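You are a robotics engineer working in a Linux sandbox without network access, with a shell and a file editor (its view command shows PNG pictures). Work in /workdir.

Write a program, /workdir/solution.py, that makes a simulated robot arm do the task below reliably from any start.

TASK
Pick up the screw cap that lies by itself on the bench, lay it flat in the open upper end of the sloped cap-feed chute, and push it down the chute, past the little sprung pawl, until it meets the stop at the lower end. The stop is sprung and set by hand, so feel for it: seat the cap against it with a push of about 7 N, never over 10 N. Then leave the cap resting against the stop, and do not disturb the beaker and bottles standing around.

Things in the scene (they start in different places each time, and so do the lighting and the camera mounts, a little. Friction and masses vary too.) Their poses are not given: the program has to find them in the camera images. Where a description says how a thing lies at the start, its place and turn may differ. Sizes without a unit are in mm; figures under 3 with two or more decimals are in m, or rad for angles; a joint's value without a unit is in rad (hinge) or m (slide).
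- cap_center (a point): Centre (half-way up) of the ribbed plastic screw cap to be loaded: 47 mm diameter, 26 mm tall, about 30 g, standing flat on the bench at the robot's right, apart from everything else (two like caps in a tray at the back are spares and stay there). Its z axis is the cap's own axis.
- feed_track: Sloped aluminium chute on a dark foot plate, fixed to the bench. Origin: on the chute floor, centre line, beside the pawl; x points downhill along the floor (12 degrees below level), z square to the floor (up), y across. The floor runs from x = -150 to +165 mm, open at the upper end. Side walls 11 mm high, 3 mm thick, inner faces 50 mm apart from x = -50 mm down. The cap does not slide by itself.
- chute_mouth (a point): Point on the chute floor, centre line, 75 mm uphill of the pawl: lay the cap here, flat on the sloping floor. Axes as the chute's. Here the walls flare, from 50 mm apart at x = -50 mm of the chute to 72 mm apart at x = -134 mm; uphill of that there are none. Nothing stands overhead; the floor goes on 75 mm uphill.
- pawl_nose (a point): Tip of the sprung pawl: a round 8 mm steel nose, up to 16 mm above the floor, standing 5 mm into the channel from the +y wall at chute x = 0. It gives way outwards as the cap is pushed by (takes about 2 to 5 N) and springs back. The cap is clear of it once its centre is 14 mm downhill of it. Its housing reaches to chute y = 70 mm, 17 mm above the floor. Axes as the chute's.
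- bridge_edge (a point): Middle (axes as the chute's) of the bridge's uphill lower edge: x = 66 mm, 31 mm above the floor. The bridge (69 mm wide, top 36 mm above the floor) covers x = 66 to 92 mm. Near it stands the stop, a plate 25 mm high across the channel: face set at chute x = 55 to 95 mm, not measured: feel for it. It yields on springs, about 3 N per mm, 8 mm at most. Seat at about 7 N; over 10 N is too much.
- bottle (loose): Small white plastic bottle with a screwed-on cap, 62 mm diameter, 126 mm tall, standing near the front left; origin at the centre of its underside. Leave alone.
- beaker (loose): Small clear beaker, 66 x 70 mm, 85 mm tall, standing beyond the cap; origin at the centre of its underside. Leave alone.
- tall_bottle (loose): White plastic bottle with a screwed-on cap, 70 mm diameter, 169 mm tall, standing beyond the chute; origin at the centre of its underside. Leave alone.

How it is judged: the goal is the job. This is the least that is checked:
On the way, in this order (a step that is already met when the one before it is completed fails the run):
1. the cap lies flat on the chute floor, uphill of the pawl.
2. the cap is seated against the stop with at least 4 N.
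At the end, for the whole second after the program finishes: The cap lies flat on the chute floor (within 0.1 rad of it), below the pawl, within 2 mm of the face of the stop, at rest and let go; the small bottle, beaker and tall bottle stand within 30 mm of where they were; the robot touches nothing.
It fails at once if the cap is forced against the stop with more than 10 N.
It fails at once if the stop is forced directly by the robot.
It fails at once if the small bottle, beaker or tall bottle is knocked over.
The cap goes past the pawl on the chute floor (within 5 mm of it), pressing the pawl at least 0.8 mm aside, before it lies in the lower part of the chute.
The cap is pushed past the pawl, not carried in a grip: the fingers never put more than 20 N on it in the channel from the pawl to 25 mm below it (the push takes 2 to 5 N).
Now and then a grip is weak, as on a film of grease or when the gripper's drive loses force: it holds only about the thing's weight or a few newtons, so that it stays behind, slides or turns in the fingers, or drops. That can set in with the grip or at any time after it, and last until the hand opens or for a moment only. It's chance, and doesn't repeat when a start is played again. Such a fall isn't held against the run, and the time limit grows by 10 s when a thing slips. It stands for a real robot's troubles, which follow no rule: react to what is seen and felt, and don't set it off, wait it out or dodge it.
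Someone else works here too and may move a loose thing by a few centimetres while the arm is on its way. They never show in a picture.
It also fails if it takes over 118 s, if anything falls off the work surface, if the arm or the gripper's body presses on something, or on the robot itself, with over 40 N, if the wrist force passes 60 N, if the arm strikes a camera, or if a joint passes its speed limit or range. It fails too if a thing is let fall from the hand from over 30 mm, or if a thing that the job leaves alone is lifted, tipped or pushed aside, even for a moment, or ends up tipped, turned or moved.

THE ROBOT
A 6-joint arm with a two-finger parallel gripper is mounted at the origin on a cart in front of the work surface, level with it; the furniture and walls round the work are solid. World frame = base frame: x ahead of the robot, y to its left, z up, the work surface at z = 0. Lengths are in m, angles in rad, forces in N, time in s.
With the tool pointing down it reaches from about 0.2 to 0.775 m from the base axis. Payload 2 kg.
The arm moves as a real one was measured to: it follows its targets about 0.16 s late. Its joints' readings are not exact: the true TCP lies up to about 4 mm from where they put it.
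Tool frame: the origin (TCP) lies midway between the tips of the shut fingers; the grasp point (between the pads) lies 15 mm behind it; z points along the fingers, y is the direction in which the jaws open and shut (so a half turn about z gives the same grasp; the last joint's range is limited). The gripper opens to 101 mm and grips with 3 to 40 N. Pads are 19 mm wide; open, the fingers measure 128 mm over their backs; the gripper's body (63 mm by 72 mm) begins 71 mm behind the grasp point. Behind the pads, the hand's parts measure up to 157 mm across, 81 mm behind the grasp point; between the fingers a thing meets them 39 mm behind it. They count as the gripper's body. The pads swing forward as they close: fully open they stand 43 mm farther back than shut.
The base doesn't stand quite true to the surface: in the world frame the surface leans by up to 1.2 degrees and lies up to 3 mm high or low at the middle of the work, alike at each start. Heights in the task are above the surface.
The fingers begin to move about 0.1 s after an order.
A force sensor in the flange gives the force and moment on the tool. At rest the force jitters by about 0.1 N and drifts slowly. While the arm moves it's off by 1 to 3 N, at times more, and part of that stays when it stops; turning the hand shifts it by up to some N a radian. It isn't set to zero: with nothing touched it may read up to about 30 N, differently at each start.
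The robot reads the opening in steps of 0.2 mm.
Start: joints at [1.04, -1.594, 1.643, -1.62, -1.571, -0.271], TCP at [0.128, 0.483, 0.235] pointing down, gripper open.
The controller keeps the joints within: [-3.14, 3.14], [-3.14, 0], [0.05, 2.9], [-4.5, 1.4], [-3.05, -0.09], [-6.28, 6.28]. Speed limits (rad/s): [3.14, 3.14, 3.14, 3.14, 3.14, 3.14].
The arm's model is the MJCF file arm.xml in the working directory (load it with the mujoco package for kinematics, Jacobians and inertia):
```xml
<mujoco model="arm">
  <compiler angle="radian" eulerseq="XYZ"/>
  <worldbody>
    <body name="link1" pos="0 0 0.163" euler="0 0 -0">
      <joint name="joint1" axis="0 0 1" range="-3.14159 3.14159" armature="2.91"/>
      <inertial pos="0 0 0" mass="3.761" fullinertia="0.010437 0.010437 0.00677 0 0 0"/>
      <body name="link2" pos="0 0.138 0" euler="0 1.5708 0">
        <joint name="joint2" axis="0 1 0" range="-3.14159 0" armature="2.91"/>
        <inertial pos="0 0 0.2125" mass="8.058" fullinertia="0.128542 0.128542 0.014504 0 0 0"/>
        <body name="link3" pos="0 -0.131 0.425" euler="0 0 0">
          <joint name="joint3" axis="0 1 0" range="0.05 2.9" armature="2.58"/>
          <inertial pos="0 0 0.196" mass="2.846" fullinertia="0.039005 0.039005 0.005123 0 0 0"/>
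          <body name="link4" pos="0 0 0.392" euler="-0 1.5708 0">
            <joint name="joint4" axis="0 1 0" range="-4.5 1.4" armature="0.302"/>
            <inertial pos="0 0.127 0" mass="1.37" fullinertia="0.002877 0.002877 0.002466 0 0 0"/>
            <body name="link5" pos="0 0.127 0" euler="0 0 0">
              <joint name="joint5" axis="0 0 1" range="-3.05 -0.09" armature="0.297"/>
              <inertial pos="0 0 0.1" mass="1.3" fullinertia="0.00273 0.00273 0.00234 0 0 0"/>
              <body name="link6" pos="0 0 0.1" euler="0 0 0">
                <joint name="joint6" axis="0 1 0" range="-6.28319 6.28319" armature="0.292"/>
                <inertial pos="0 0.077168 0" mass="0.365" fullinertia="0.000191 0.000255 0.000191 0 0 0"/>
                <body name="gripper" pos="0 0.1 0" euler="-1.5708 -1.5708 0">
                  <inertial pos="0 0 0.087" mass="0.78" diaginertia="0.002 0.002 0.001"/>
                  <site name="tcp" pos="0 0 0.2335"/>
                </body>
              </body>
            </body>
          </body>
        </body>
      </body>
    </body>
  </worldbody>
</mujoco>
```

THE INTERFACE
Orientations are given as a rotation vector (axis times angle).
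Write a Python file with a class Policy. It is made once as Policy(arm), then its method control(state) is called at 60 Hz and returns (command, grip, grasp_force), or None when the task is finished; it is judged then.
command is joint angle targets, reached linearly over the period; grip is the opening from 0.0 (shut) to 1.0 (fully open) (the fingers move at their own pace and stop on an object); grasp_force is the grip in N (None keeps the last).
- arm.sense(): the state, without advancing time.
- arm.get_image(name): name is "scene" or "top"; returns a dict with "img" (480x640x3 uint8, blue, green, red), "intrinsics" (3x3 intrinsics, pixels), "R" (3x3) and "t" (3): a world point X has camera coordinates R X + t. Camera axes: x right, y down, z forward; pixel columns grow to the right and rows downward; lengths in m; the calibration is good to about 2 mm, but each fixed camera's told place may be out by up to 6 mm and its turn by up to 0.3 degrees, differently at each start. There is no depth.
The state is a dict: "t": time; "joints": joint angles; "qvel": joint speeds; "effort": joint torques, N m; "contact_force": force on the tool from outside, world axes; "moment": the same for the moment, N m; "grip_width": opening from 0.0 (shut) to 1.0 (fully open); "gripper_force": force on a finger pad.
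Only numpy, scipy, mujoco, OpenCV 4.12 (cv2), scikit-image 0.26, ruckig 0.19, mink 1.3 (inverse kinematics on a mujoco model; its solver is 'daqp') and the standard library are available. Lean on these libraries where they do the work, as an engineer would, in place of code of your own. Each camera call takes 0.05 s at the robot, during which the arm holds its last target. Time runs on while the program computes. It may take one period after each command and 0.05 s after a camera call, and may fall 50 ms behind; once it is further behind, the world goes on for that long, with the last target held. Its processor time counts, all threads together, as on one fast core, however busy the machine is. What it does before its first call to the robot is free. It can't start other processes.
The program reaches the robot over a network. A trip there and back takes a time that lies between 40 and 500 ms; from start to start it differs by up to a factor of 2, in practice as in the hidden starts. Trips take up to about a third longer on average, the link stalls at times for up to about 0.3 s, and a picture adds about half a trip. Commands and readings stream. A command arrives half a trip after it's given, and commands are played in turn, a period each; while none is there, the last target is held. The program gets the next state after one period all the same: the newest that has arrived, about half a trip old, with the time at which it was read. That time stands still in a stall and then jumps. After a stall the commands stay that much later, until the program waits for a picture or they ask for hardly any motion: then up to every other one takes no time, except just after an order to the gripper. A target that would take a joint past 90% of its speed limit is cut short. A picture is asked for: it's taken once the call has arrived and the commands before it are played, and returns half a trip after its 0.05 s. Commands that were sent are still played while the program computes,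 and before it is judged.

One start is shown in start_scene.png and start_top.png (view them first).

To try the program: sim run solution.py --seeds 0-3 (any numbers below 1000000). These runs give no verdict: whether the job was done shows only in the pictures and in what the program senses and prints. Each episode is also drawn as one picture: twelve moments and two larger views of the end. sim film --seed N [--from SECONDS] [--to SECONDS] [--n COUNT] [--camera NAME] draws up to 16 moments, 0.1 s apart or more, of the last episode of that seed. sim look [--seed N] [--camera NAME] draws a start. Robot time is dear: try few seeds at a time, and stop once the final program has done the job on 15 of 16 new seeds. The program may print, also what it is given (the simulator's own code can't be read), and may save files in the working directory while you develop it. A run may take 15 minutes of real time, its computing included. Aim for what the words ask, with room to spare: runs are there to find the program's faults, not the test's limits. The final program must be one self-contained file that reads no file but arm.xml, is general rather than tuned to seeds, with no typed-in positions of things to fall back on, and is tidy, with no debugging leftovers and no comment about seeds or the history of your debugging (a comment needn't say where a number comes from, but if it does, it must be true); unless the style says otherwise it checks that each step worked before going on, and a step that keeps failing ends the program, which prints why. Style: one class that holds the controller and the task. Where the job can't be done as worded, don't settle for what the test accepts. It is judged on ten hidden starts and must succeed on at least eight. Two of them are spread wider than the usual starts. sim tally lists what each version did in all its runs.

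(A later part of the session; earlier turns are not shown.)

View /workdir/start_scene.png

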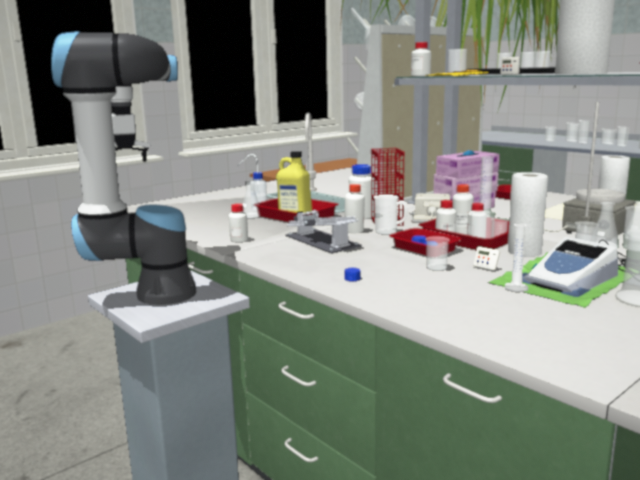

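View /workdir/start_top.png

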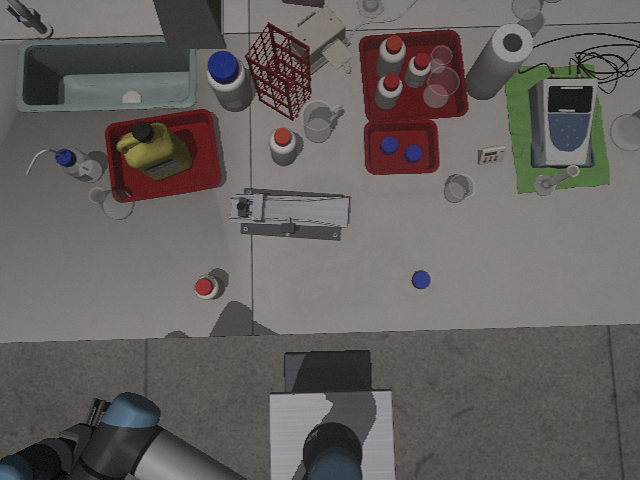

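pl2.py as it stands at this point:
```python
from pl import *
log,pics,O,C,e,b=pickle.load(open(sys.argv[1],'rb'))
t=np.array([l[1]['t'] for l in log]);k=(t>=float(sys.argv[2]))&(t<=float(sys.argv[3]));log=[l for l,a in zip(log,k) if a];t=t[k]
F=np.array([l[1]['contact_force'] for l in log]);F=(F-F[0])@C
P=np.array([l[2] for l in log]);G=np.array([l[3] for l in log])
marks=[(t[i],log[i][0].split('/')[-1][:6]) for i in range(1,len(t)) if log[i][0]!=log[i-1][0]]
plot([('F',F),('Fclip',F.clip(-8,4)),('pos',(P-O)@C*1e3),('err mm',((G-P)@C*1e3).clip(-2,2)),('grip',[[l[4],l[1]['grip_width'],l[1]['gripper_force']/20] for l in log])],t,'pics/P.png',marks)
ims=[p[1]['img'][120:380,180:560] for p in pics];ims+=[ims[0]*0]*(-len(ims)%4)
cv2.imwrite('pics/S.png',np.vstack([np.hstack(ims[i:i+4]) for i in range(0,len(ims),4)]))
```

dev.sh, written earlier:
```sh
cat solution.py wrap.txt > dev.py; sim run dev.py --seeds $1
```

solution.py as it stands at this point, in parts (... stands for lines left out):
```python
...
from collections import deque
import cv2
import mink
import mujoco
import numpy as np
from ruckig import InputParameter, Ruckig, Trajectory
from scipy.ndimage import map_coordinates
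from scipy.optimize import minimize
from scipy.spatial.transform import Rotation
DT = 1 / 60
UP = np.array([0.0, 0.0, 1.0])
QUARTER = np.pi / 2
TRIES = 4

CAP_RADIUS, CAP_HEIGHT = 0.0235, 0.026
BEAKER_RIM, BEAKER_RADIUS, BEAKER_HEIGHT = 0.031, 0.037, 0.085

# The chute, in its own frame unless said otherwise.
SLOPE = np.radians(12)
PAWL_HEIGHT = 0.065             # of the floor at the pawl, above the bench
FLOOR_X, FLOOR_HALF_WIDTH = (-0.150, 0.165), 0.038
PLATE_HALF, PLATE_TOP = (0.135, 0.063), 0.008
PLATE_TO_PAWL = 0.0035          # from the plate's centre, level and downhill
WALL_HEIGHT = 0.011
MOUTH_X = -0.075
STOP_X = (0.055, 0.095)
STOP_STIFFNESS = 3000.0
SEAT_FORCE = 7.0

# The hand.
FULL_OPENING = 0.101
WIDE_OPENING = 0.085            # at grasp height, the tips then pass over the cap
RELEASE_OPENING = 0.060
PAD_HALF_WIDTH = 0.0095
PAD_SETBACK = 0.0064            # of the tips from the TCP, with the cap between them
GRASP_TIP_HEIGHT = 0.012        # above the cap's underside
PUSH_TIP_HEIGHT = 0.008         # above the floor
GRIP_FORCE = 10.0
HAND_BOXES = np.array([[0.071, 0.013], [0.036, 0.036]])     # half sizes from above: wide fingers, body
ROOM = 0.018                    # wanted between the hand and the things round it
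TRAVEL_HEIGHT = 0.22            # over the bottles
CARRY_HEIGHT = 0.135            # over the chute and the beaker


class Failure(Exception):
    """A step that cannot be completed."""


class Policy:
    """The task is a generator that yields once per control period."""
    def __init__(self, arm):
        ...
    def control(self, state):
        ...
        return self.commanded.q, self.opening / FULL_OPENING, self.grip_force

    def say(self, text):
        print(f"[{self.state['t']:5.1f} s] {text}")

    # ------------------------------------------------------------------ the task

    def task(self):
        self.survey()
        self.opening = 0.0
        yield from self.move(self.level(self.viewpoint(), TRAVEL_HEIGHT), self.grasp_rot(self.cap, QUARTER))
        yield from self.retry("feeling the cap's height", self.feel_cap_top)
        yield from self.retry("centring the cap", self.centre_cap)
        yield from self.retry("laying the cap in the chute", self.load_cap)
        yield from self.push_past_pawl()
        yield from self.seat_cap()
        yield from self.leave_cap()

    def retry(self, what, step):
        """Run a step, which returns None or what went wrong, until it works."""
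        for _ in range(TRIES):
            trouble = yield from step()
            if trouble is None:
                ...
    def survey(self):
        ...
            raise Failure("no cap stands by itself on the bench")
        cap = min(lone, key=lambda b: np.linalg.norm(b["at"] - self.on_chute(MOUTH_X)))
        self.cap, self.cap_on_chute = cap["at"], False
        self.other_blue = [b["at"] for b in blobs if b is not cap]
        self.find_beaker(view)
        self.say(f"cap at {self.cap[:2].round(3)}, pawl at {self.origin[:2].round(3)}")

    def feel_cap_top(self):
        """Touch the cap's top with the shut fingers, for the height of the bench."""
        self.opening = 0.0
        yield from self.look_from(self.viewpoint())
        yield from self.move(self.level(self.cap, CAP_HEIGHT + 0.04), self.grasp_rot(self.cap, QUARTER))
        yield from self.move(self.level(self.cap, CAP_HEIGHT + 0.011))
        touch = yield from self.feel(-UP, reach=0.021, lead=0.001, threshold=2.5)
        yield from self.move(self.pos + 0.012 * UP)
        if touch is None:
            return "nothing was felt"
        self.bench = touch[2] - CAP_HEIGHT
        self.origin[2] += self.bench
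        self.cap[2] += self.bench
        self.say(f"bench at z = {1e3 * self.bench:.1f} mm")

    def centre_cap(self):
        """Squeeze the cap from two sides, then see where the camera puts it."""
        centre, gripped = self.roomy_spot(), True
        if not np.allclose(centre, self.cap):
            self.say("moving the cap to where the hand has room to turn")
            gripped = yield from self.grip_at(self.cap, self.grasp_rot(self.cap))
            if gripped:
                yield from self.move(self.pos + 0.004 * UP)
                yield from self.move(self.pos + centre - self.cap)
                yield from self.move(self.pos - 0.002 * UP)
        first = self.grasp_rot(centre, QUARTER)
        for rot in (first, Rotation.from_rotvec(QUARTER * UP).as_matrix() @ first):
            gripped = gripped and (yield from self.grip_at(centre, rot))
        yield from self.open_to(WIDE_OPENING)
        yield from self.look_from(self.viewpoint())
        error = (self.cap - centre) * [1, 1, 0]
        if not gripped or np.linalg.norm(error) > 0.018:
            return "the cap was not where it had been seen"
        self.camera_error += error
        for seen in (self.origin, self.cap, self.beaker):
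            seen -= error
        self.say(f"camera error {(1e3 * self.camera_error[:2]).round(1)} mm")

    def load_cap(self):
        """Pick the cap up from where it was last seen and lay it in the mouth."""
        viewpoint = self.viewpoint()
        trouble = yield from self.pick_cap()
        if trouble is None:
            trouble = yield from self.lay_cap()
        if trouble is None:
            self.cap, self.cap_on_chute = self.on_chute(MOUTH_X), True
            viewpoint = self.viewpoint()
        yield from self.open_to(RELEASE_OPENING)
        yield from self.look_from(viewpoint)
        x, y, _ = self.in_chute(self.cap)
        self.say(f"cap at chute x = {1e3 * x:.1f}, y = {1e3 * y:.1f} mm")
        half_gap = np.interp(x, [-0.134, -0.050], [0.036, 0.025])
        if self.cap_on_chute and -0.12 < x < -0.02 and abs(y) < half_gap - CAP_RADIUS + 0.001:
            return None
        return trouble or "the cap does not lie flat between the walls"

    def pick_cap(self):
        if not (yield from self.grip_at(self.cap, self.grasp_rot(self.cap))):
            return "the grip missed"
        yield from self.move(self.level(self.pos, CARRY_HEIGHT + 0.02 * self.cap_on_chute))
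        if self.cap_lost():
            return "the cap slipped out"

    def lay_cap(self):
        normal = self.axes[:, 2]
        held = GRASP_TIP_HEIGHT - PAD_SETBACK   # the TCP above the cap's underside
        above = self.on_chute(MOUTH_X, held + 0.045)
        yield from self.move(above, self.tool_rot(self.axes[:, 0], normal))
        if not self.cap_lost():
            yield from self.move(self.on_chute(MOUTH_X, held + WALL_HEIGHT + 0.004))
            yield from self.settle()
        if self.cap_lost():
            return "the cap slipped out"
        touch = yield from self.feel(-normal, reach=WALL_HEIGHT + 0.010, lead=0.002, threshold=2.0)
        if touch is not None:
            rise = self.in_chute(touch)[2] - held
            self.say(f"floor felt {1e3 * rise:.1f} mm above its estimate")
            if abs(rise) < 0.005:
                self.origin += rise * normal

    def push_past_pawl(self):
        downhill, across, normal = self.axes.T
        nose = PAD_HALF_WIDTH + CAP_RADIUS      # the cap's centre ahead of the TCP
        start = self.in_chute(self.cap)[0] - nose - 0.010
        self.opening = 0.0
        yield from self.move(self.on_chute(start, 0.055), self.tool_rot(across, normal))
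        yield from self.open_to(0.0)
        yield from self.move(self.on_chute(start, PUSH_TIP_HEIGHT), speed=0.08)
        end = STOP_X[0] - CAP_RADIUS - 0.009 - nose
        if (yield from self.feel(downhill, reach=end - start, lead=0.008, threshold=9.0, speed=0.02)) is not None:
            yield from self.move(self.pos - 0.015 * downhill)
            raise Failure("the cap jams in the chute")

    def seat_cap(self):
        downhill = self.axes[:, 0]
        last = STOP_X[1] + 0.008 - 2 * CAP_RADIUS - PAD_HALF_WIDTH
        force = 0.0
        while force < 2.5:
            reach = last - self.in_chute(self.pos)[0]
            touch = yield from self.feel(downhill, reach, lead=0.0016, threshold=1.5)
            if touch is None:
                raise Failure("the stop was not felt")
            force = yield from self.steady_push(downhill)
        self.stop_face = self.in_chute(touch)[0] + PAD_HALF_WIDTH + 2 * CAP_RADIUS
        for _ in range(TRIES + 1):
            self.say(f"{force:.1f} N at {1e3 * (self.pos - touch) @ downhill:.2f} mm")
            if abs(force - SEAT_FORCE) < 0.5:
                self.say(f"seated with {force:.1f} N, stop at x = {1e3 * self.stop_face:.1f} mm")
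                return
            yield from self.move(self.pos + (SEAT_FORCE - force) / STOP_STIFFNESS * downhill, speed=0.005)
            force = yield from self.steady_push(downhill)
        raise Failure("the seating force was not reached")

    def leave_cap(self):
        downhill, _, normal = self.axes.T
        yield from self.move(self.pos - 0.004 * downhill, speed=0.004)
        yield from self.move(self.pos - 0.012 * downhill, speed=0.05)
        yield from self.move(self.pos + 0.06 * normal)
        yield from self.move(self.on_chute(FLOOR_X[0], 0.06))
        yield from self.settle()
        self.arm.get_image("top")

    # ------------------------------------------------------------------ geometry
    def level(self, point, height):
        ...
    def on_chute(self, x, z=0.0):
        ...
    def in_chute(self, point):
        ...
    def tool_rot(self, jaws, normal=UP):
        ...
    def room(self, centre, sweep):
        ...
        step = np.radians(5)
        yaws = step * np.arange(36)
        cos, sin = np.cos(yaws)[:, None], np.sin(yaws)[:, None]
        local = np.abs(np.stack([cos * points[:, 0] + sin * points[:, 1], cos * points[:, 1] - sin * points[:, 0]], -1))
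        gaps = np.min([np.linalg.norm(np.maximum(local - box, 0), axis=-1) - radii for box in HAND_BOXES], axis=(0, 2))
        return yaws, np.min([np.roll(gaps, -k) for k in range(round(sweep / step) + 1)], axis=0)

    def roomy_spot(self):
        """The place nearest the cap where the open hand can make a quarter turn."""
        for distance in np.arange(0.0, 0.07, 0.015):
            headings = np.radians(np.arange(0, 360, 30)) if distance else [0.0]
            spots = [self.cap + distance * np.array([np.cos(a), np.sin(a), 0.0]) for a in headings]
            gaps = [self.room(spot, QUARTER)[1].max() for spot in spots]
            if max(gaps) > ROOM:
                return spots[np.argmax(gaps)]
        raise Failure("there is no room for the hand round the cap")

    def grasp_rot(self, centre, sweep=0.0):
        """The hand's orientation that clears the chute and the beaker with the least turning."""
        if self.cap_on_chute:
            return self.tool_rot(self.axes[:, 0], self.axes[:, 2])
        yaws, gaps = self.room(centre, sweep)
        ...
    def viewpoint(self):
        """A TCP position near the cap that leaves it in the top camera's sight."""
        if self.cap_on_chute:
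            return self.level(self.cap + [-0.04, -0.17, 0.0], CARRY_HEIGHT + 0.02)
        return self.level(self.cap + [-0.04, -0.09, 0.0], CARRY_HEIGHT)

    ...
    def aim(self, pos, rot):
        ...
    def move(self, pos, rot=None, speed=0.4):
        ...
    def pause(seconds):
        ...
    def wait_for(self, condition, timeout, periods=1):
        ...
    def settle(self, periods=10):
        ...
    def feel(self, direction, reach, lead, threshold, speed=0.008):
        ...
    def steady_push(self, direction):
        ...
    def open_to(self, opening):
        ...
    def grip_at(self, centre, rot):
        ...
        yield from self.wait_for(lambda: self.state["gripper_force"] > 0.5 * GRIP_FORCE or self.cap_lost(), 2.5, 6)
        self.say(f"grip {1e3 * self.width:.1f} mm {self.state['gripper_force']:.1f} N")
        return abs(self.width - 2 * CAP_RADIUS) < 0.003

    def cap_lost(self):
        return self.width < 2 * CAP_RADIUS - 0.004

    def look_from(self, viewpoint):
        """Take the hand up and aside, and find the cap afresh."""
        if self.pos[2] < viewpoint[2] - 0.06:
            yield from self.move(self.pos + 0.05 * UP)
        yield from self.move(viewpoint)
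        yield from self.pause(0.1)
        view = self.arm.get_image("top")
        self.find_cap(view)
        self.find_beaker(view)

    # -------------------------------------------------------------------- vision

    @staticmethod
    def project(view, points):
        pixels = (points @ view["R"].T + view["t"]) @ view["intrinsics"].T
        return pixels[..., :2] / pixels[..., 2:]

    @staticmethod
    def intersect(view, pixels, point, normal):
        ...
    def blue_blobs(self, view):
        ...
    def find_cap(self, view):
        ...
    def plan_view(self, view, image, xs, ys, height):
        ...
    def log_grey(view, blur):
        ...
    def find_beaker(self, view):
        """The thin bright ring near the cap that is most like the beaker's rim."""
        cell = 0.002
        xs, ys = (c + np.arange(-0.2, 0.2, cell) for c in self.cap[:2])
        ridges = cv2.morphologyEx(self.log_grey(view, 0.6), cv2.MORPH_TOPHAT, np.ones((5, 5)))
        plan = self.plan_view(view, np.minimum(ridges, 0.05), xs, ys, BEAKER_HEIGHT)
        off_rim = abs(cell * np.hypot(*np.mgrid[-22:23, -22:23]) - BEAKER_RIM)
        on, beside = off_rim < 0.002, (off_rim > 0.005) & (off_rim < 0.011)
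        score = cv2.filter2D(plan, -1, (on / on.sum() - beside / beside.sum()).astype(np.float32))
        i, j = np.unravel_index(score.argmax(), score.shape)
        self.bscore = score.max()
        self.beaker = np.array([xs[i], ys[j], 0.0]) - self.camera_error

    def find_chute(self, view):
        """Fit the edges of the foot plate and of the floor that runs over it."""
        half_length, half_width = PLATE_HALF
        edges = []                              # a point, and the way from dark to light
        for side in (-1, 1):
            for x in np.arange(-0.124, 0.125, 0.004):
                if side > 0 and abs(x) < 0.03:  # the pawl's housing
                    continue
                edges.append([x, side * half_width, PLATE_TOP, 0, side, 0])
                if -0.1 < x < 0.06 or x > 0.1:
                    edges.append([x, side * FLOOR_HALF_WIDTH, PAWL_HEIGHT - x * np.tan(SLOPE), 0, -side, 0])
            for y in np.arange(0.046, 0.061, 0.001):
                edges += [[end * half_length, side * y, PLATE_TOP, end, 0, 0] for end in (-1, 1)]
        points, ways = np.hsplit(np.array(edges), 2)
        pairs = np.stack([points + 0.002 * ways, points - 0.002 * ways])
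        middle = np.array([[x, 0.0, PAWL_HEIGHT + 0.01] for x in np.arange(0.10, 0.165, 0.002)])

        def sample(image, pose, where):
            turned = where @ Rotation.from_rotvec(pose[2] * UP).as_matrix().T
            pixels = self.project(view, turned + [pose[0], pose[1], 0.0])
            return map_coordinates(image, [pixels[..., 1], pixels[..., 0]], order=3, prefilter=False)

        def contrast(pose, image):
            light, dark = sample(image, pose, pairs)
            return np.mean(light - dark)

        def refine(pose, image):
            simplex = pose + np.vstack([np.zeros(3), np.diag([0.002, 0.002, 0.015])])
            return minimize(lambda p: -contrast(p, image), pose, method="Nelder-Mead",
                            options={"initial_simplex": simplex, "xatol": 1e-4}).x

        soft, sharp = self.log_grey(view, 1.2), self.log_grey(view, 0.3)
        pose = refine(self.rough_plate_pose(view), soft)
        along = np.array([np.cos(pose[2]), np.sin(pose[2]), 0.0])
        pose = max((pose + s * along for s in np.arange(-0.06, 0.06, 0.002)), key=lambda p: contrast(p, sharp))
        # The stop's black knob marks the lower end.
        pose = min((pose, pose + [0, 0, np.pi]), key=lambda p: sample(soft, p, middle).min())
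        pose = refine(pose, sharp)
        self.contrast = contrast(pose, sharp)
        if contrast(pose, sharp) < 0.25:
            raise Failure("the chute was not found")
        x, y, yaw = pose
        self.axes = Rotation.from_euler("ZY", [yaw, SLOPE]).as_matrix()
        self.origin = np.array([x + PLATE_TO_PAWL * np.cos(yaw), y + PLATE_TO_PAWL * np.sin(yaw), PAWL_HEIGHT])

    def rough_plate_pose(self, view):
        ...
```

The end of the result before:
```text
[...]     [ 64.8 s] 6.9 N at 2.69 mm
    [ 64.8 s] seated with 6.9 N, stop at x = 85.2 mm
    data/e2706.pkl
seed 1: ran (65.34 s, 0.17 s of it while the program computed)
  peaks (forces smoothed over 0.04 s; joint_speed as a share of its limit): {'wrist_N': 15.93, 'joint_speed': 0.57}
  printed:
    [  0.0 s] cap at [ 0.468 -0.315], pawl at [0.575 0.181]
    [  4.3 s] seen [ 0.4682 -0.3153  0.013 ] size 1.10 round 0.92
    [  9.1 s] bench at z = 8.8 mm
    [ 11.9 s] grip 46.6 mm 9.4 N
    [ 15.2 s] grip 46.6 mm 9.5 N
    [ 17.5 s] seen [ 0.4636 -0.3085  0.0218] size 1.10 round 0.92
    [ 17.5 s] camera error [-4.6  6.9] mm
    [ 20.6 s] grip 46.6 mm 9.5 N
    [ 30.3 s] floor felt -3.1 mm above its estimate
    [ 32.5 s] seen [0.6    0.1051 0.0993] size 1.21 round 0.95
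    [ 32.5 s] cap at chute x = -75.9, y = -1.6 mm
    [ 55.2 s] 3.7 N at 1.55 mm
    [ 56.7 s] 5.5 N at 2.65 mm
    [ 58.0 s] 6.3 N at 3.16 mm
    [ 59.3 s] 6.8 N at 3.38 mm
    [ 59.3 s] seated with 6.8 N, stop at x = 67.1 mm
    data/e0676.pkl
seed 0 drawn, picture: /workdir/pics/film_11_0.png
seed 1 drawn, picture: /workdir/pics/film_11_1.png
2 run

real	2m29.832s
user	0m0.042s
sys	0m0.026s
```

```bash
cd /workdir; python pl2.py data/e0676.pkl 20 70; sim film --seed 1 --from 24 --to 64 --n 12
```

View /workdir/pics/P.png

View /workdir/pics/S.png

View /workdir/pics/film_11_1.png

```text
picture: /workdir/pics/part_0_1.png
```

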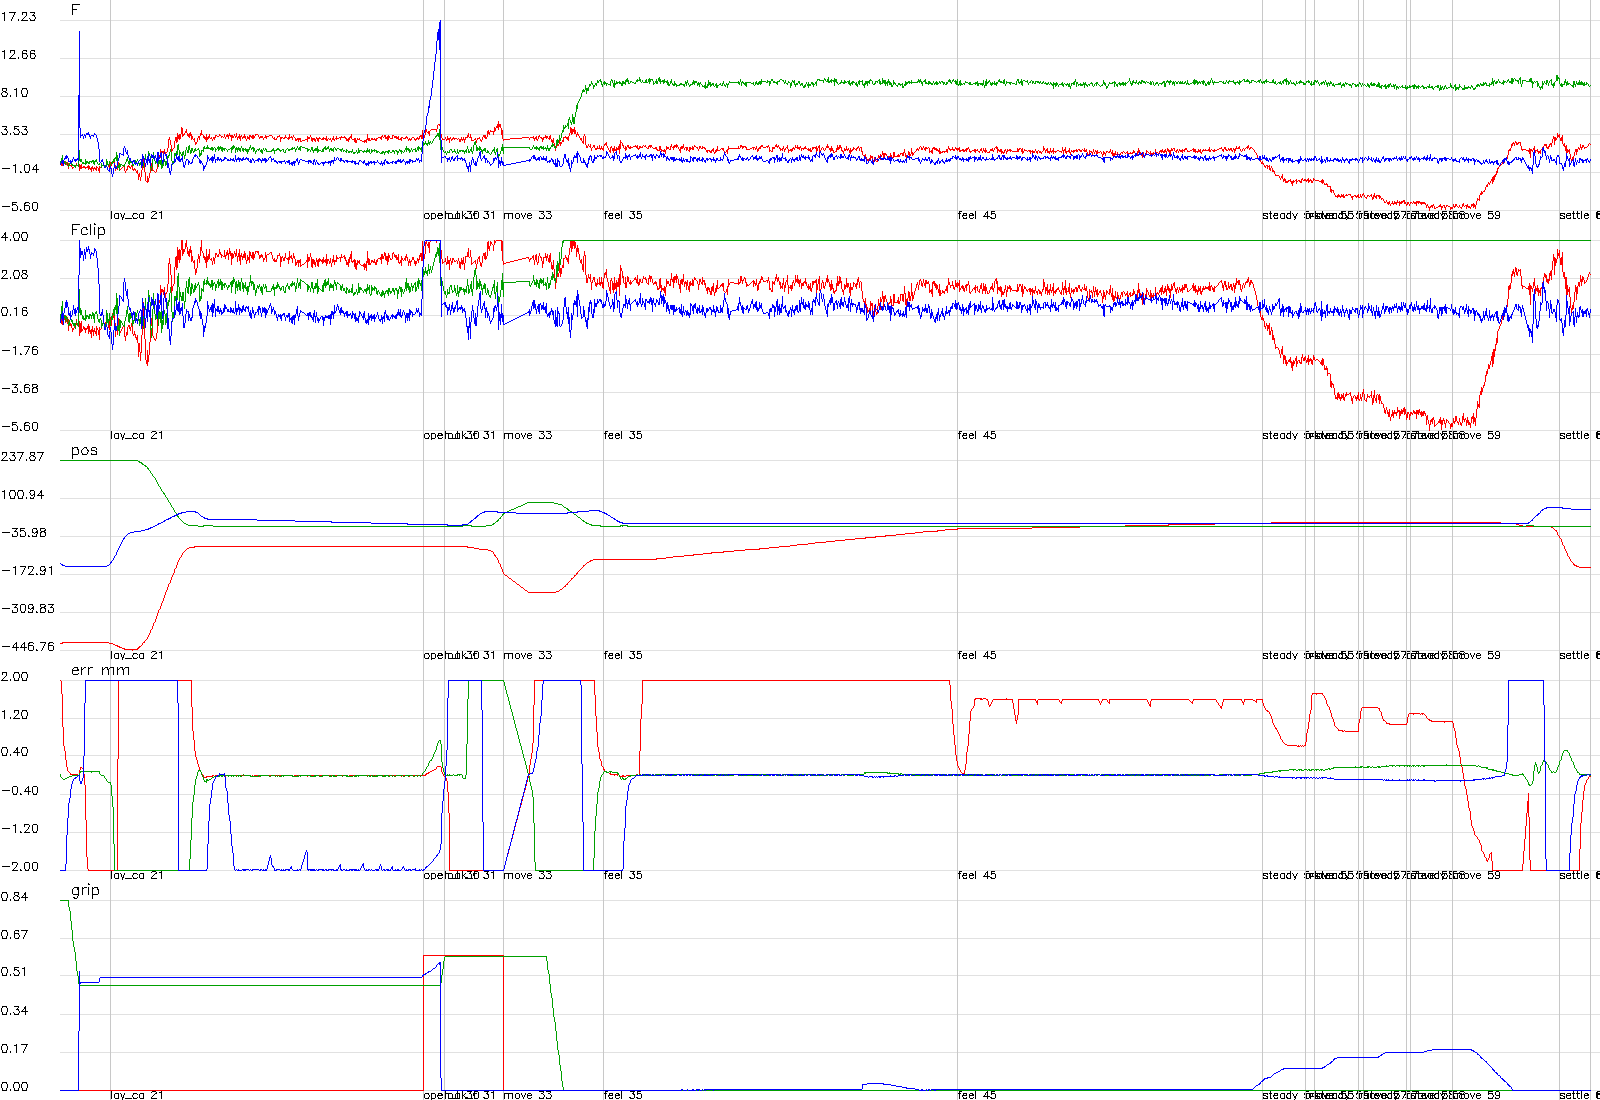

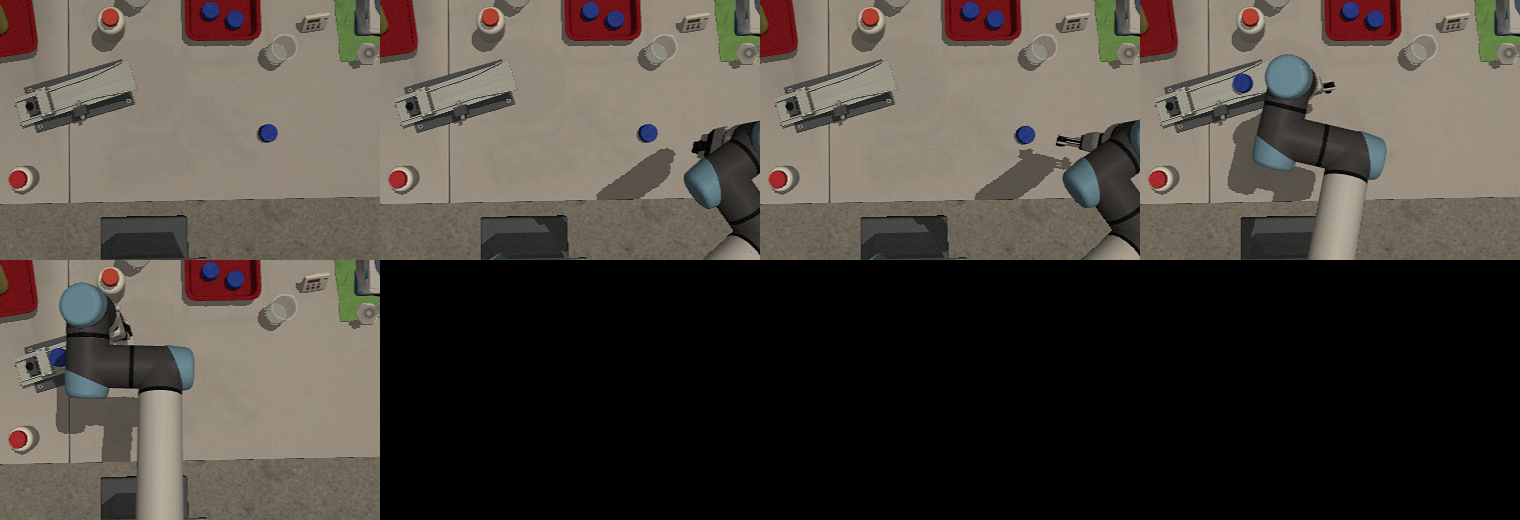

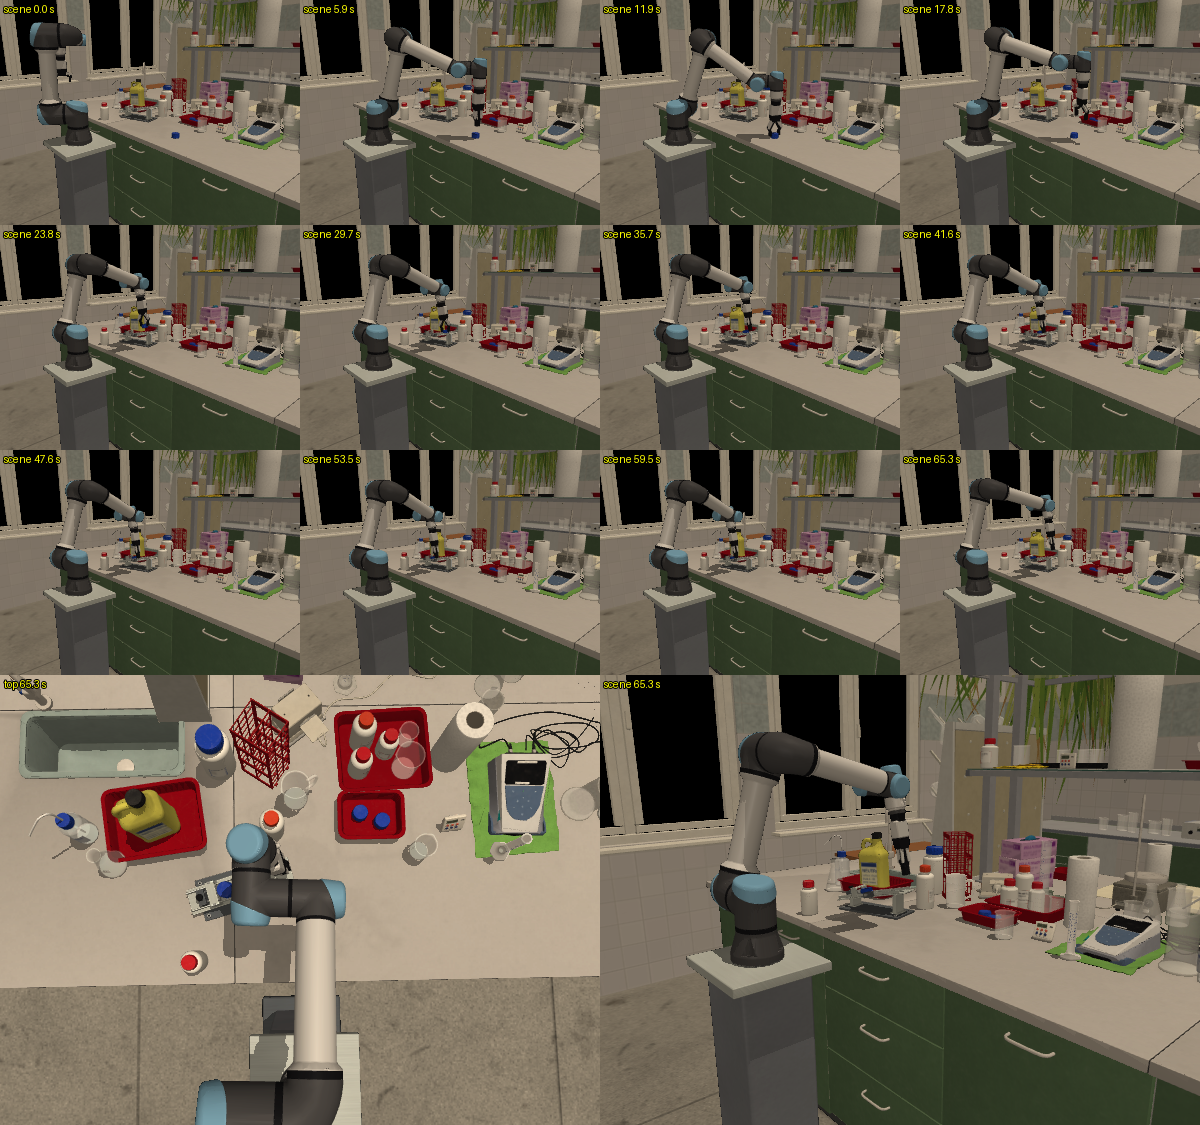

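```bash
cd /workdir; cat > pad.py <<'E'
import pickle,sys,numpy as np
for f in sys.argv[1:]:
    log,pics,O,C,e,b=pickle.load(open(f,'rb'))
    k=[i for i,l in enumerate(log) if 'seat_cap' in l[0]];j=[i for i,l in enumerate(log) if 'push_past' in l[0]]
    if not k: continue
    F=np.array([l[1]['contact_force'] for l in log])@C;g=np.array([l[1]['gripper_force'] for l in log]);x=(np.array([l[2] for l in log])-O)@C
    z=F[k[0]+10:k[0]+30].mean(0);m=k[-1]
    jj=[i for i in j if -.06<x[i,0]];p=jj[np.argmax(g[jj])]
    print(f,'seat wrist',(F[m-15:m].mean(0)-z).round(2),'2pad %.2f max %.2f'%(2*g[m],2*g[k].max()),'pawl 2pad %.2f at cap x %.1f'%(2*g[p],x[p,0]*1e3+33),(F[p:p+6].mean(0)-z).round(1),'free %.2f'%(2*np.median(g[k[:200]])))
E
python pad.py data/e2706.pkl data/e0676.pkl
```

```text
data/e2706.pkl seat wrist [-6.88  0.87  1.18] 2pad 6.52 max 6.52 pawl 2pad 1.21 at cap x -8.7 [-1.1  0.  -0.1] free 0.01
data/e0676.pkl seat wrist [-6.78 -0.49  0.03] 2pad 7.13 max 7.13 pawl 2pad 1.14 at cap x -6.9 [-1.1  0.2 -0. ] free 0.00
```

```bash
cd /workdir; cat > e3.py <<'E'
exec(open('ed.py').read())
rep("PAWL_HEIGHT = 0.065             # of the floor at the pawl, above the bench\n","PAWL_HEIGHT = 0.068             # of the floor at the pawl, above the bench\nFLOOR_SEARCH = (-0.013, 0.005)  # how far the floor may lie from where the bench's height puts it\n")
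rep("WALL_HEIGHT = 0.011\n","FLARE_X, FLARE_HALF_GAP = (-0.134, -0.050), (0.036, 0.025)\n")
rep("PUSH_TIP_HEIGHT = 0.008 ","PUSH_TIP_HEIGHT = 0.006 ")
rep("CARRY_HEIGHT = 0.135            # over the chute and the beaker\n","CARRY_HEIGHT = 0.135            # over the chute and the beaker\nPARK = np.array([0.2, -0.25, TRAVEL_HEIGHT])                # beside the base, out of the camera's way\n")
sub('task','''
    def task(self):
        self.survey()
        self.opening = 0.0
        yield from self.move(self.level(self.viewpoint(), TRAVEL_HEIGHT), self.grasp_rot(QUARTER))
        yield from self.retry("feeling the cap's top", self.feel_cap_top)
        yield from self.retry("centring the cap", self.centre_cap)
        yield from self.retry("laying the cap in the chute", self.load_cap)
        yield from self.retry("feeding the cap to the stop", self.feed_cap)
        self.say("done")
''')
sub('feel_cap_top','''
    def feel_cap_top(self):
        """Touch the cap's top with the shut fingers, for the height of the bench."""
        yield from self.look_from(self.viewpoint())
        yield from self.move(self.level(self.cap, CAP_HEIGHT + 0.06), self.grasp_rot(QUARTER))
        yield from self.move(self.level(self.cap, CAP_HEIGHT + 0.018))
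        touch = yield from self.feel(-UP, reach=0.025, lead=0.0015, threshold=2.5)
        yield from self.move(self.pos + 0.008 * UP)
        if touch is None:
            return "nothing was felt"
        self.bench = touch[2] - CAP_HEIGHT
        self.origin[2] += self.bench
        self.cap[2] += self.bench
        self.say(f"bench at z = {1e3 * self.bench:.1f} mm")
''')
sub('centre_cap','''
    def centre_cap(self):
        """Squeeze the cap from two sides, then see where the camera puts it."""
        if self.room(self.cap, QUARTER).max() < ROOM:
            yield from self.shift_cap()
        centre, first = self.cap, self.grasp_rot(QUARTER)
        if self.room(centre, QUARTER).max() < ROOM:
            return "the hand has no room to turn"
        second = Rotation.from_rotvec(QUARTER * UP).as_matrix() @ first
        gripped = (yield from self.grip_cap(first)) and (yield from self.grip_cap(second))
        yield from self.open_to(WIDE_OPENING)
        yield from self.look_from(self.viewpoint())
        error = (self.cap - centre) * [1, 1, 0]
        if not gripped or np.linalg.norm(error) > 0.018:
            return "the cap was not where it had been seen"
        self.camera_error += error
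        for seen in (self.origin, self.cap, self.beaker):
            seen -= error
        self.say(f"camera error {(1e3 * self.camera_error[:2]).round(1)} mm")

    def shift_cap(self):
        """Move the cap along the bench to where the open hand can turn round it."""
        self.say("moving the cap clear of its neighbours")
        spot, rot = self.roomy_spot(), self.grasp_rot()
        away = self.cap - min(self.floor_points(), key=lambda p: np.linalg.norm((p - self.cap)[:2]))
        if np.linalg.norm(away[:2]) < HAND_BOXES[1, 1] + ROOM:      # lean the hand's body off the chute's end
            rot = Rotation.from_rotvec(0.25 * np.sign(np.cross(UP, away) @ rot[:, 1]) * rot[:, 1]).as_matrix() @ rot
        if (yield from self.grip_cap(rot)):
            yield from self.move(self.pos + 0.004 * UP)
            yield from self.move(self.pos + spot - self.cap)
            yield from self.move(self.pos - 0.002 * UP)
            yield from self.open_to(WIDE_OPENING)
        yield from self.look_from(self.viewpoint())
''')
sub('load_cap','''
    def load_cap(self):
        """Pick the cap up from where it was last seen, lay it in the mouth and look."""
        viewpoint = self.viewpoint()
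        laid = (yield from self.pick_cap()) and (yield from self.lay_cap())
        yield from self.open_to(max(self.opening, RELEASE_OPENING))
        yield from self.look_from(self.viewpoint() if laid else viewpoint)
        x, y, _ = self.in_chute(self.cap)
        play = np.interp(x, FLARE_X, FLARE_HALF_GAP) - CAP_RADIUS
        if not (self.cap_on_chute and -0.105 < x < -0.015 and abs(y) < play + 0.0015):
            return "it does not lie between the walls" if laid else "the grip did not hold"
        self.say(f"cap laid at chute x = {1e3 * x:.1f}, y = {1e3 * y:.1f} mm")
''')
sub('pick_cap','''
    def pick_cap(self):
        """Grip and lift the cap; returns whether it came along."""
        if not (yield from self.grip_cap(self.grasp_rot())):
            return False
        yield from self.move(self.level(self.pos, CARRY_HEIGHT + 0.02 * self.cap_on_chute))
        yield from self.settle()
        return not self.cap_lost()
''')
sub('lay_cap','''
    def lay_cap(self):
        """Lower the cap until it meets the floor; returns whether it is still held."""
        downhill, _, normal = self.axes.T
        held = GRASP_TIP_HEIGHT - PAD_SETBACK   # the TCP above the cap's underside
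        start = CAP_HEIGHT + 0.004              # shut, empty fingers stay clear of a fallen cap
        yield from self.move(self.on_chute(MOUTH_X, 0.055), self.tool_rot(downhill, normal))
        if not self.cap_lost():
            yield from self.move(self.on_chute(MOUTH_X, start))
            reach = start - held - FLOOR_SEARCH[0]
            touch = yield from self.feel(-normal, reach, lead=0.0025, threshold=2.0, abort=self.cap_lost)
            if touch is not None:
                self.say(f"DBG lay rise {1e3 * (self.in_chute(touch)[2] - held):.1f}")
        if self.cap_lost():
            return False
        self.cap, self.cap_on_chute = self.on_chute(MOUTH_X, CAP_HEIGHT / 2), True
        return True
''')
sub('push_past_pawl','''
    def feed_cap(self):
        """Push the cap down to the stop, seat it, let it go and look."""
        downhill, _, normal = self.axes.T
        yield from self.get_behind_cap()
        reach = STOP_X[0] - 0.009 - PUSHER_TO_FRONT - self.in_chute(self.pos)[0]
        if reach > 0:
            jam = yield from self.feel(downhill, reach, lead=0.008, threshold=SEAT_FORCE, speed=0.02)
            if jam is not None:
                yield from self.move(self.pos - 0.015 * downhill)
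                raise Failure("the cap jams before the stop")
        stop_face = yield from self.seat_cap()
        yield from self.move(self.pos - 0.0045 * downhill, speed=0.004)     # the springs follow gently
        yield from self.move(self.pos - 0.010 * downhill)
        yield from self.move(self.pos + 0.06 * normal)
        yield from self.move(self.viewpoint(), self.upright())
        yield from self.settle()
        rear = self.find_cap_rear(self.arm.get_image("top"))
        gap = stop_face - 2 * CAP_RADIUS - rear
        self.say(f"DBG gap {1e3 * gap:.1f}")
        if gap > 0.005:
            self.cap = self.on_chute(rear + CAP_RADIUS, CAP_HEIGHT / 2)
            return f"the cap is seen {1e3 * gap:.0f} mm short of the stop"

    def get_behind_cap(self):
        """Feel the floor uphill of the cap with the shut fingers and stay just above it."""
        _, across, normal = self.axes.T
        x = self.in_chute(self.cap)[0] - CAP_RADIUS - PAD_HALF_WIDTH - 0.008
        low, high = FLOOR_SEARCH
        self.opening = 0.0
        yield from self.move(self.on_chute(x, 0.055), self.tool_rot(across, normal))
        yield from self.open_to(0.0)
        yield from self.move(self.on_chute(x, high), speed=0.1)
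        touch = yield from self.feel(-normal, high - low + 0.003, lead=0.001, threshold=2.5)
        if touch is None:
            raise Failure("the chute's floor was not felt")
        self.say(f"DBG floor rise {1e3 * self.in_chute(touch)[2]:.1f}")
        self.origin += self.in_chute(touch)[2] * normal
        yield from self.move(self.on_chute(x, PUSH_TIP_HEIGHT))
''')
sub('seat_cap','''
    def seat_cap(self):
        """Feel for the stop and press up to the seating force; returns the stop's chute x."""
        downhill = self.axes[:, 0]
        for _ in range(TRIES):
            reach = STOP_X[1] + 0.008 - PUSHER_TO_FRONT - self.in_chute(self.pos)[0]
            touch = yield from self.feel(downhill, reach, lead=0.0018, threshold=1.3, gauge=self.push)
            if touch is None:
                raise Failure("the stop was not felt")
            force = yield from self.steady_push()
            if force > 2.5:
                break
            yield from self.move(self.pos - 0.002 * downhill)       # a false alarm: back off, zero afresh
        else:
            raise Failure("the force readings are unsteady")
        for _ in range(2 * TRIES):
            self.say(f"DBG {force:.1f} N at {1e3 * (self.pos - touch) @ downhill:.2f} mm")
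            if abs(force - SEAT_FORCE) < 0.4:
                stop_face = self.in_chute(touch)[0] + PUSHER_TO_FRONT
                self.say(f"seated with {force:.1f} N, stop at chute x = {1e3 * stop_face:.0f} mm")
                return stop_face
            yield from self.move(self.pos + (SEAT_FORCE - force) / STOP_STIFFNESS * downhill, speed=0.005)
            force = yield from self.steady_push()
        raise Failure("the seating force was not reached")
''')
m=re.search(r'    def leave_cap\(.*?\n\n(?=    # )',s,re.S);s=s[:m.start()]+s[m.end():]
rep("PAD_SETBACK = ","PUSHER_TO_FRONT = PAD_HALF_WIDTH + 2 * CAP_RADIUS           # from the TCP to the pushed cap's front\nPAD_SETBACK = ")
sub('room','''
    def upright(self):
        """The hand's orientation with its lean taken out."""
        jaws = self.rot[:, 1] * [1, 1, 0]
        return self.tool_rot(jaws / np.linalg.norm(jaws))

    def floor_points(self):
        grid = [[x, y, 0.0] for x in np.linspace(*FLOOR_X, 40) for y in np.linspace(-1, 1, 9) * FLOOR_HALF_WIDTH]
        return self.origin + grid @ self.axes.T

    def room(self, centre, sweep):
        """For each jaw heading, the open hand's least clearance as it turns on by a sweep."""
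        points = (np.vstack([self.floor_points(), self.beaker]) - centre).T
        radii = np.append(np.zeros(points.shape[1] - 1), BEAKER_RADIUS)
        local = np.abs(np.stack([HEADINGS @ points, np.cross(UP, HEADINGS) @ points], axis=-1))
        gaps = np.min([np.linalg.norm(np.maximum(local - box, 0), axis=-1) - radii for box in HAND_BOXES], axis=(0, 2))
        return np.min([np.roll(gaps, -k) for k in range(round(sweep / HEADING_STEP) + 1)], axis=0)
''')
rep("TRIES = 4\n","HEADING_STEP = np.radians(5)\nHEADINGS = np.array([[np.cos(a), np.sin(a), 0.0] for a in HEADING_STEP * np.arange(36)])\nTRIES = 4\n")
sub('roomy_spot','''
    def roomy_spot(self):
        """A place near the cap where the open hand can make a quarter turn with ease."""
        for distance in (0.03, 0.05, 0.07):
            spots = self.cap + distance * np.vstack([HEADINGS[::6], -HEADINGS[::6]])
            gaps = [self.room(spot, QUARTER).max() for spot in spots]
            if max(gaps) > 1.5 * ROOM:
                break
        return spots[np.argmax(gaps)]
''')
sub('grasp_rot','''
    def grasp_rot(self, sweep=0.0):
        """The hand's orientation at the cap that clears the chute and the beaker with least turning."""
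        if self.cap_on_chute:
            return self.tool_rot(self.axes[:, 0], self.axes[:, 2])
        gaps = self.room(self.cap, sweep)
        if gaps.max() < ROOM:
            gaps = self.room(self.cap, 0.0)
        return self.tool_rot(HEADINGS[np.argmax(np.minimum(gaps, 2 * ROOM) + 0.002 * abs(HEADINGS @ self.rot[:, 1]))])
''')
rep("[-0.04, -0.17, 0.0], CARRY_HEIGHT + 0.02)","[-0.04, -0.15, 0.0], CARRY_HEIGHT + 0.02)")
sub('settle','''
    def settle(self, periods=1):
        """Wait until the arm is read to be at its target."""
        if not (yield from self.wait_for(lambda: np.linalg.norm(self.tcp - self.pos) < 0.0008, 3.0, periods)):
            raise Failure("the arm is held off its target")
''')
sub('feel','''
    def feel(self, direction, reach, lead, threshold, speed=0.008, gauge=None, abort=None):
        """Creep on until something pushes back; returns the TCP at that moment, or None."""
        yield from self.settle(periods=self.forces.maxlen)
        self.zero = np.mean(self.forces, axis=0)
        start, gone = self.pos, 0.0
        for _ in range(round((5.0 + 1.5 * reach / lead) / DT)):
            read = (self.tcp - start) @ direction
            if (gauge() if gauge else self.resistance(direction)) > threshold:
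                return self.tcp
            if read > reach - 0.0003 or abort and abort():
                return None
            gone = max(gone, min(gone + speed * DT, read + lead, reach))
            self.aim(start + gone * direction, self.rot)
            yield
        raise Failure("the arm does not advance")

    def resistance(self, direction, samples=3):
        """The wrist force against a direction, since the sensor was last zeroed."""
        return (self.zero - np.mean(list(self.forces)[-samples:], axis=0)) @ direction

    def push(self, samples=3):
        """The push on the cap: the larger of what the wrist and the two pads feel."""
        return max(self.resistance(self.axes[:, 0], samples), 2 * self.state["gripper_force"])
''')
sub('steady_push','''
    def steady_push(self):
        """The push on the cap, once every command given so far has been seen played."""
        until = self.state["t"] + self.delay + 0.45
        yield from self.wait_for(lambda: self.state["t"] > until, 4.0)
        return self.push(self.forces.maxlen)
''')
rep("self.wait_for(lambda: self.state[\"t\"] > until, 4.0)","self.wait_for(lambda: self.state[\"t\"] > until, 4.0)")
rep("""        until = self.state["t"] + self.delay + 0.45
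""","""        until = self.state["t"] + LONGEST_LAG
""")
rep("TRIES = 4\n","TRIES = 4\nLONGEST_LAG = 1.3               # from a command to the reading of its full effect\n")
sub('grip_at','''
    def grip_cap(self, rot):
        """Come down over the cap and close on it; returns whether it is firmly held."""
        normal = -rot[:, 2]
        grasp = self.cap + (GRASP_TIP_HEIGHT - PAD_SETBACK - CAP_HEIGHT / 2) * normal
        grasp[2] += PAD_HALF_WIDTH * np.linalg.norm(normal[:2])     # leaning pads dip one corner
        self.opening = WIDE_OPENING
        if np.linalg.norm((self.pos - grasp)[:2]) > 0.001:
            yield from self.move(grasp + 0.08 * normal, rot)
        yield from self.open_to(WIDE_OPENING)
        yield from self.move(grasp, rot)
        yield from self.pause(0.1)
        self.opening = 0.0
        firm = yield from self.wait_for(lambda: self.state["gripper_force"] > GRIP_FORCE / 2 or self.cap_lost(), 2.0, 6)
        if firm and abs(self.width - 2 * CAP_RADIUS) < 0.0015:
            return True
        self.say(f"poor grip: {1e3 * self.width:.1f} mm, {self.state['gripper_force']:.1f} N")
        yield from self.open_to(WIDE_OPENING)
        return False
''')
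sub('look_from','''
    def look_from(self, viewpoint):
        """Take the hand up and aside, farther if need be, and find the cap afresh."""
        if self.pos[2] < viewpoint[2] - 0.03:
            yield from self.move(self.pos - 0.065 * self.rot[:, 2])
        for place in (viewpoint, self.level(viewpoint, TRAVEL_HEIGHT), PARK):
            yield from self.move(place, self.upright())
            yield from self.pause(0.15)
            view = self.arm.get_image("top")
            if self.find_cap(view):
                self.find_beaker(view)
                return
        raise Failure("the cap is hidden, or does not lie flat")
''')
sub('find_cap','''
    def cap_blob(self, view):
        """The largest blue patch that was not there at the start as something else."""
        blobs = [b for b in self.blue_blobs(view)
                 if all(np.linalg.norm(b["at"] - other) > 0.025 for other in self.other_blue)]
        return min(blobs, key=lambda b: np.linalg.norm(b["at"] - self.cap), default=None)

    def over_floor(self, view, pixels, height):
        """Chute coordinates of what is seen at pixels, if it is at a height above the floor."""
        shift = self.bench * UP - self.camera_error
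        return self.in_chute(self.intersect(view, pixels, self.on_chute(0.0, height) - shift, self.axes[:, 2]) + shift)

    def find_cap(self, view):
        """Update the cap's place; returns whether it is seen whole and lying flat."""
        blob = self.cap_blob(view)
        if blob:
            self.say(f"DBG seen {blob['at'].round(4)} size {blob['size']:.2f} round {blob['roundness']:.2f}")
        if blob is None or blob["size"] < 0.7 or blob["roundness"] < 0.75:
            return False
        x, y, z = self.over_floor(view, blob["pixels"], CAP_HEIGHT / 2).mean(axis=0)
        self.cap_on_chute = FLOOR_X[0] < x < FLOOR_X[1] and abs(y) < FLOOR_HALF_WIDTH
        if self.cap_on_chute:
            self.cap = self.origin + self.axes @ [x, y, z]
        else:
            self.cap = blob["at"] + self.bench * UP - self.camera_error
        return True

    def find_cap_rear(self, view):
        """Chute x of the cap's uphill edge, which stays in sight when the bridge hides the rest."""
        blob = self.cap_blob(view)
        if blob is None:
            raise Failure("the cap is not in sight in the chute")
        return max(self.over_floor(view, blob["pixels"], z)[:, 0].min() for z in (0.0, CAP_HEIGHT))
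''')
rep("The largest blue patch that was not there at the start as something else.","The blue patch nearest the cap's last place, leaving out the other blue things.")
rep("< 60:\n","< 40:\n")
rep("        self.bscore = score.max()\n","");rep("        self.contrast = contrast(pose, sharp)\n","")
open('solution.py','w').write(s)
E
python e3.py; time sh dev.sh 2-5
```

```text
seed 2: ran (70.97 s, 0.2 s of it while the program computed)
  peaks (forces smoothed over 0.04 s; joint_speed as a share of its limit): {'wrist_N': 22.17, 'joint_speed': 0.72}; upsets: ['cap was moved 19 mm at 4.1 s']
  printed:
    [  0.0 s] cap at [ 0.491 -0.293], pawl at [ 0.445 -0.034]
    [  4.2 s] DBG seen [ 0.5074 -0.3024  0.013 ] size 1.14 round 0.90
    [ 10.3 s] bench at z = 9.3 mm
    [ 18.2 s] DBG seen [ 0.5121 -0.3036  0.013 ] size 1.14 round 0.88
    [ 18.2 s] camera error [ 4.6 -1.2] mm
    [ 32.1 s] DBG lay rise -7.3
    [ 34.4 s] DBG seen [ 0.4312 -0.1115  0.013 ] size 1.15 round 0.98
    [ 34.4 s] cap laid at chute x = -74.8, y = 0.0 mm
    [ 44.0 s] DBG floor rise -7.2
    [ 62.1 s] DBG 4.3 N at 1.69 mm
    [ 63.6 s] DBG 6.1 N at 2.57 mm
    [ 65.1 s] DBG 6.8 N at 2.87 mm
    [ 65.1 s] seated with 6.8 N, stop at chute x = 76 mm
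    [ 69.0 s] DBG gap -3.7
    [ 69.0 s] done
    data/e0204.pkl
seed 3: ran (67.95 s, 0.25 s of it while the program computed)
  peaks (forces smoothed over 0.04 s; joint_speed as a share of its limit): {'wrist_N': 23.08, 'joint_speed': 0.69}; upsets: ['cap was moved 25 mm at 2.9 s']
  printed:
    [  0.0 s] cap at [ 0.457 -0.248], pawl at [ 0.574 -0.006]
    [  4.2 s] DBG seen [ 0.4438 -0.2266  0.013 ] size 1.06 round 0.95
    [ 12.0 s] bench at z = 6.6 mm
    [ 20.1 s] DBG seen [ 0.4441 -0.2335  0.013 ] size 1.07 round 0.93
    [ 20.1 s] camera error [ 0.2 -6.9] mm
    [ 33.3 s] DBG lay rise -2.2
    [ 35.8 s] DBG seen [ 0.5909 -0.0825  0.013 ] size 1.21 round 0.96
    [ 35.8 s] cap laid at chute x = -74.3, y = -1.0 mm
    [ 43.5 s] DBG floor rise -1.7
    [ 57.5 s] DBG 4.2 N at 1.75 mm
    [ 59.1 s] DBG 5.8 N at 2.68 mm
    [ 60.5 s] DBG 6.6 N at 3.08 mm
    [ 62.0 s] DBG 6.8 N at 3.22 mm
    [ 62.0 s] seated with 6.8 N, stop at chute x = 56 mm
    [ 65.8 s] DBG gap -2.6
    [ 65.8 s] done
    data/e2396.pkl
seed 4: ran (71.62 s, 0.24 s of it while the program computed)
  peaks (forces smoothed over 0.04 s; joint_speed as a share of its limit): {'wrist_N': 20.92, 'joint_speed': 0.57}
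  printed:
    [  0.0 s] cap at [ 0.451 -0.159], pawl at [0.505 0.066]
    [  3.9 s] DBG seen [ 0.4511 -0.1589  0.013 ] size 1.02 round 0.97
    [ 11.6 s] bench at z = 5.6 mm
    [ 19.6 s] DBG seen [ 0.4443 -0.1571  0.013 ] size 1.01 round 0.96
    [ 19.6 s] camera error [-6.8  1.8] mm
    [ 32.4 s] DBG lay rise -3.1
    [ 34.7 s] DBG seen [ 0.4943 -0.0057  0.013 ] size 1.20 round 0.95
    [ 34.7 s] cap laid at chute x = -75.4, y = -1.6 mm
    [ 42.9 s] DBG floor rise -3.3
    [ 62.7 s] DBG 4.8 N at 1.75 mm
    [ 64.3 s] DBG 6.5 N at 2.48 mm
    [ 65.7 s] DBG 6.7 N at 2.64 mm
    [ 65.7 s] seated with 6.7 N, stop at chute x = 78 mm
    [ 69.6 s] DBG gap -1.7
    [ 69.6 s] done
    data/e6092.pkl
seed 5: ran (73.71 s, 0.19 s of it while the program computed)
  peaks (forces smoothed over 0.04 s; joint_speed as a share of its limit): {'wrist_N': 24.08, 'joint_speed': 0.74}
  printed:
    [  0.0 s] cap at [ 0.391 -0.219], pawl at [0.452 0.142]
    [  4.0 s] DBG seen [ 0.3912 -0.2191  0.013 ] size 1.04 round 0.94
    [ 13.0 s] bench at z = 5.4 mm
    [ 21.3 s] DBG seen [ 0.3895 -0.2188  0.013 ] size 1.04 round 0.96
    [ 21.3 s] camera error [-1.7  0.3] mm
    [ 35.5 s] DBG lay rise -1.0
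    [ 38.0 s] DBG seen [0.4491 0.072  0.013 ] size 1.19 round 0.94
    [ 38.0 s] cap laid at chute x = -76.2, y = -1.9 mm
    [ 48.2 s] DBG floor rise -5.1
    [ 64.6 s] DBG 4.4 N at 1.75 mm
    [ 66.2 s] DBG 6.3 N at 2.61 mm
    [ 67.6 s] DBG 6.8 N at 2.84 mm
    [ 67.6 s] seated with 6.8 N, stop at chute x = 57 mm
    [ 71.5 s] DBG gap -2.5
    [ 71.5 s] done
    data/e1041.pkl
seed 2 drawn, picture: /workdir/pics/film_15_2.png
seed 3 drawn, picture: /workdir/pics/film_15_3.png
seed 4 drawn, picture: /workdir/pics/film_15_4.png
seed 5 drawn, picture: /workdir/pics/film_15_5.png
4 run

real	2m21.125s
user	0m0.051s
sys	0m0.024s
```

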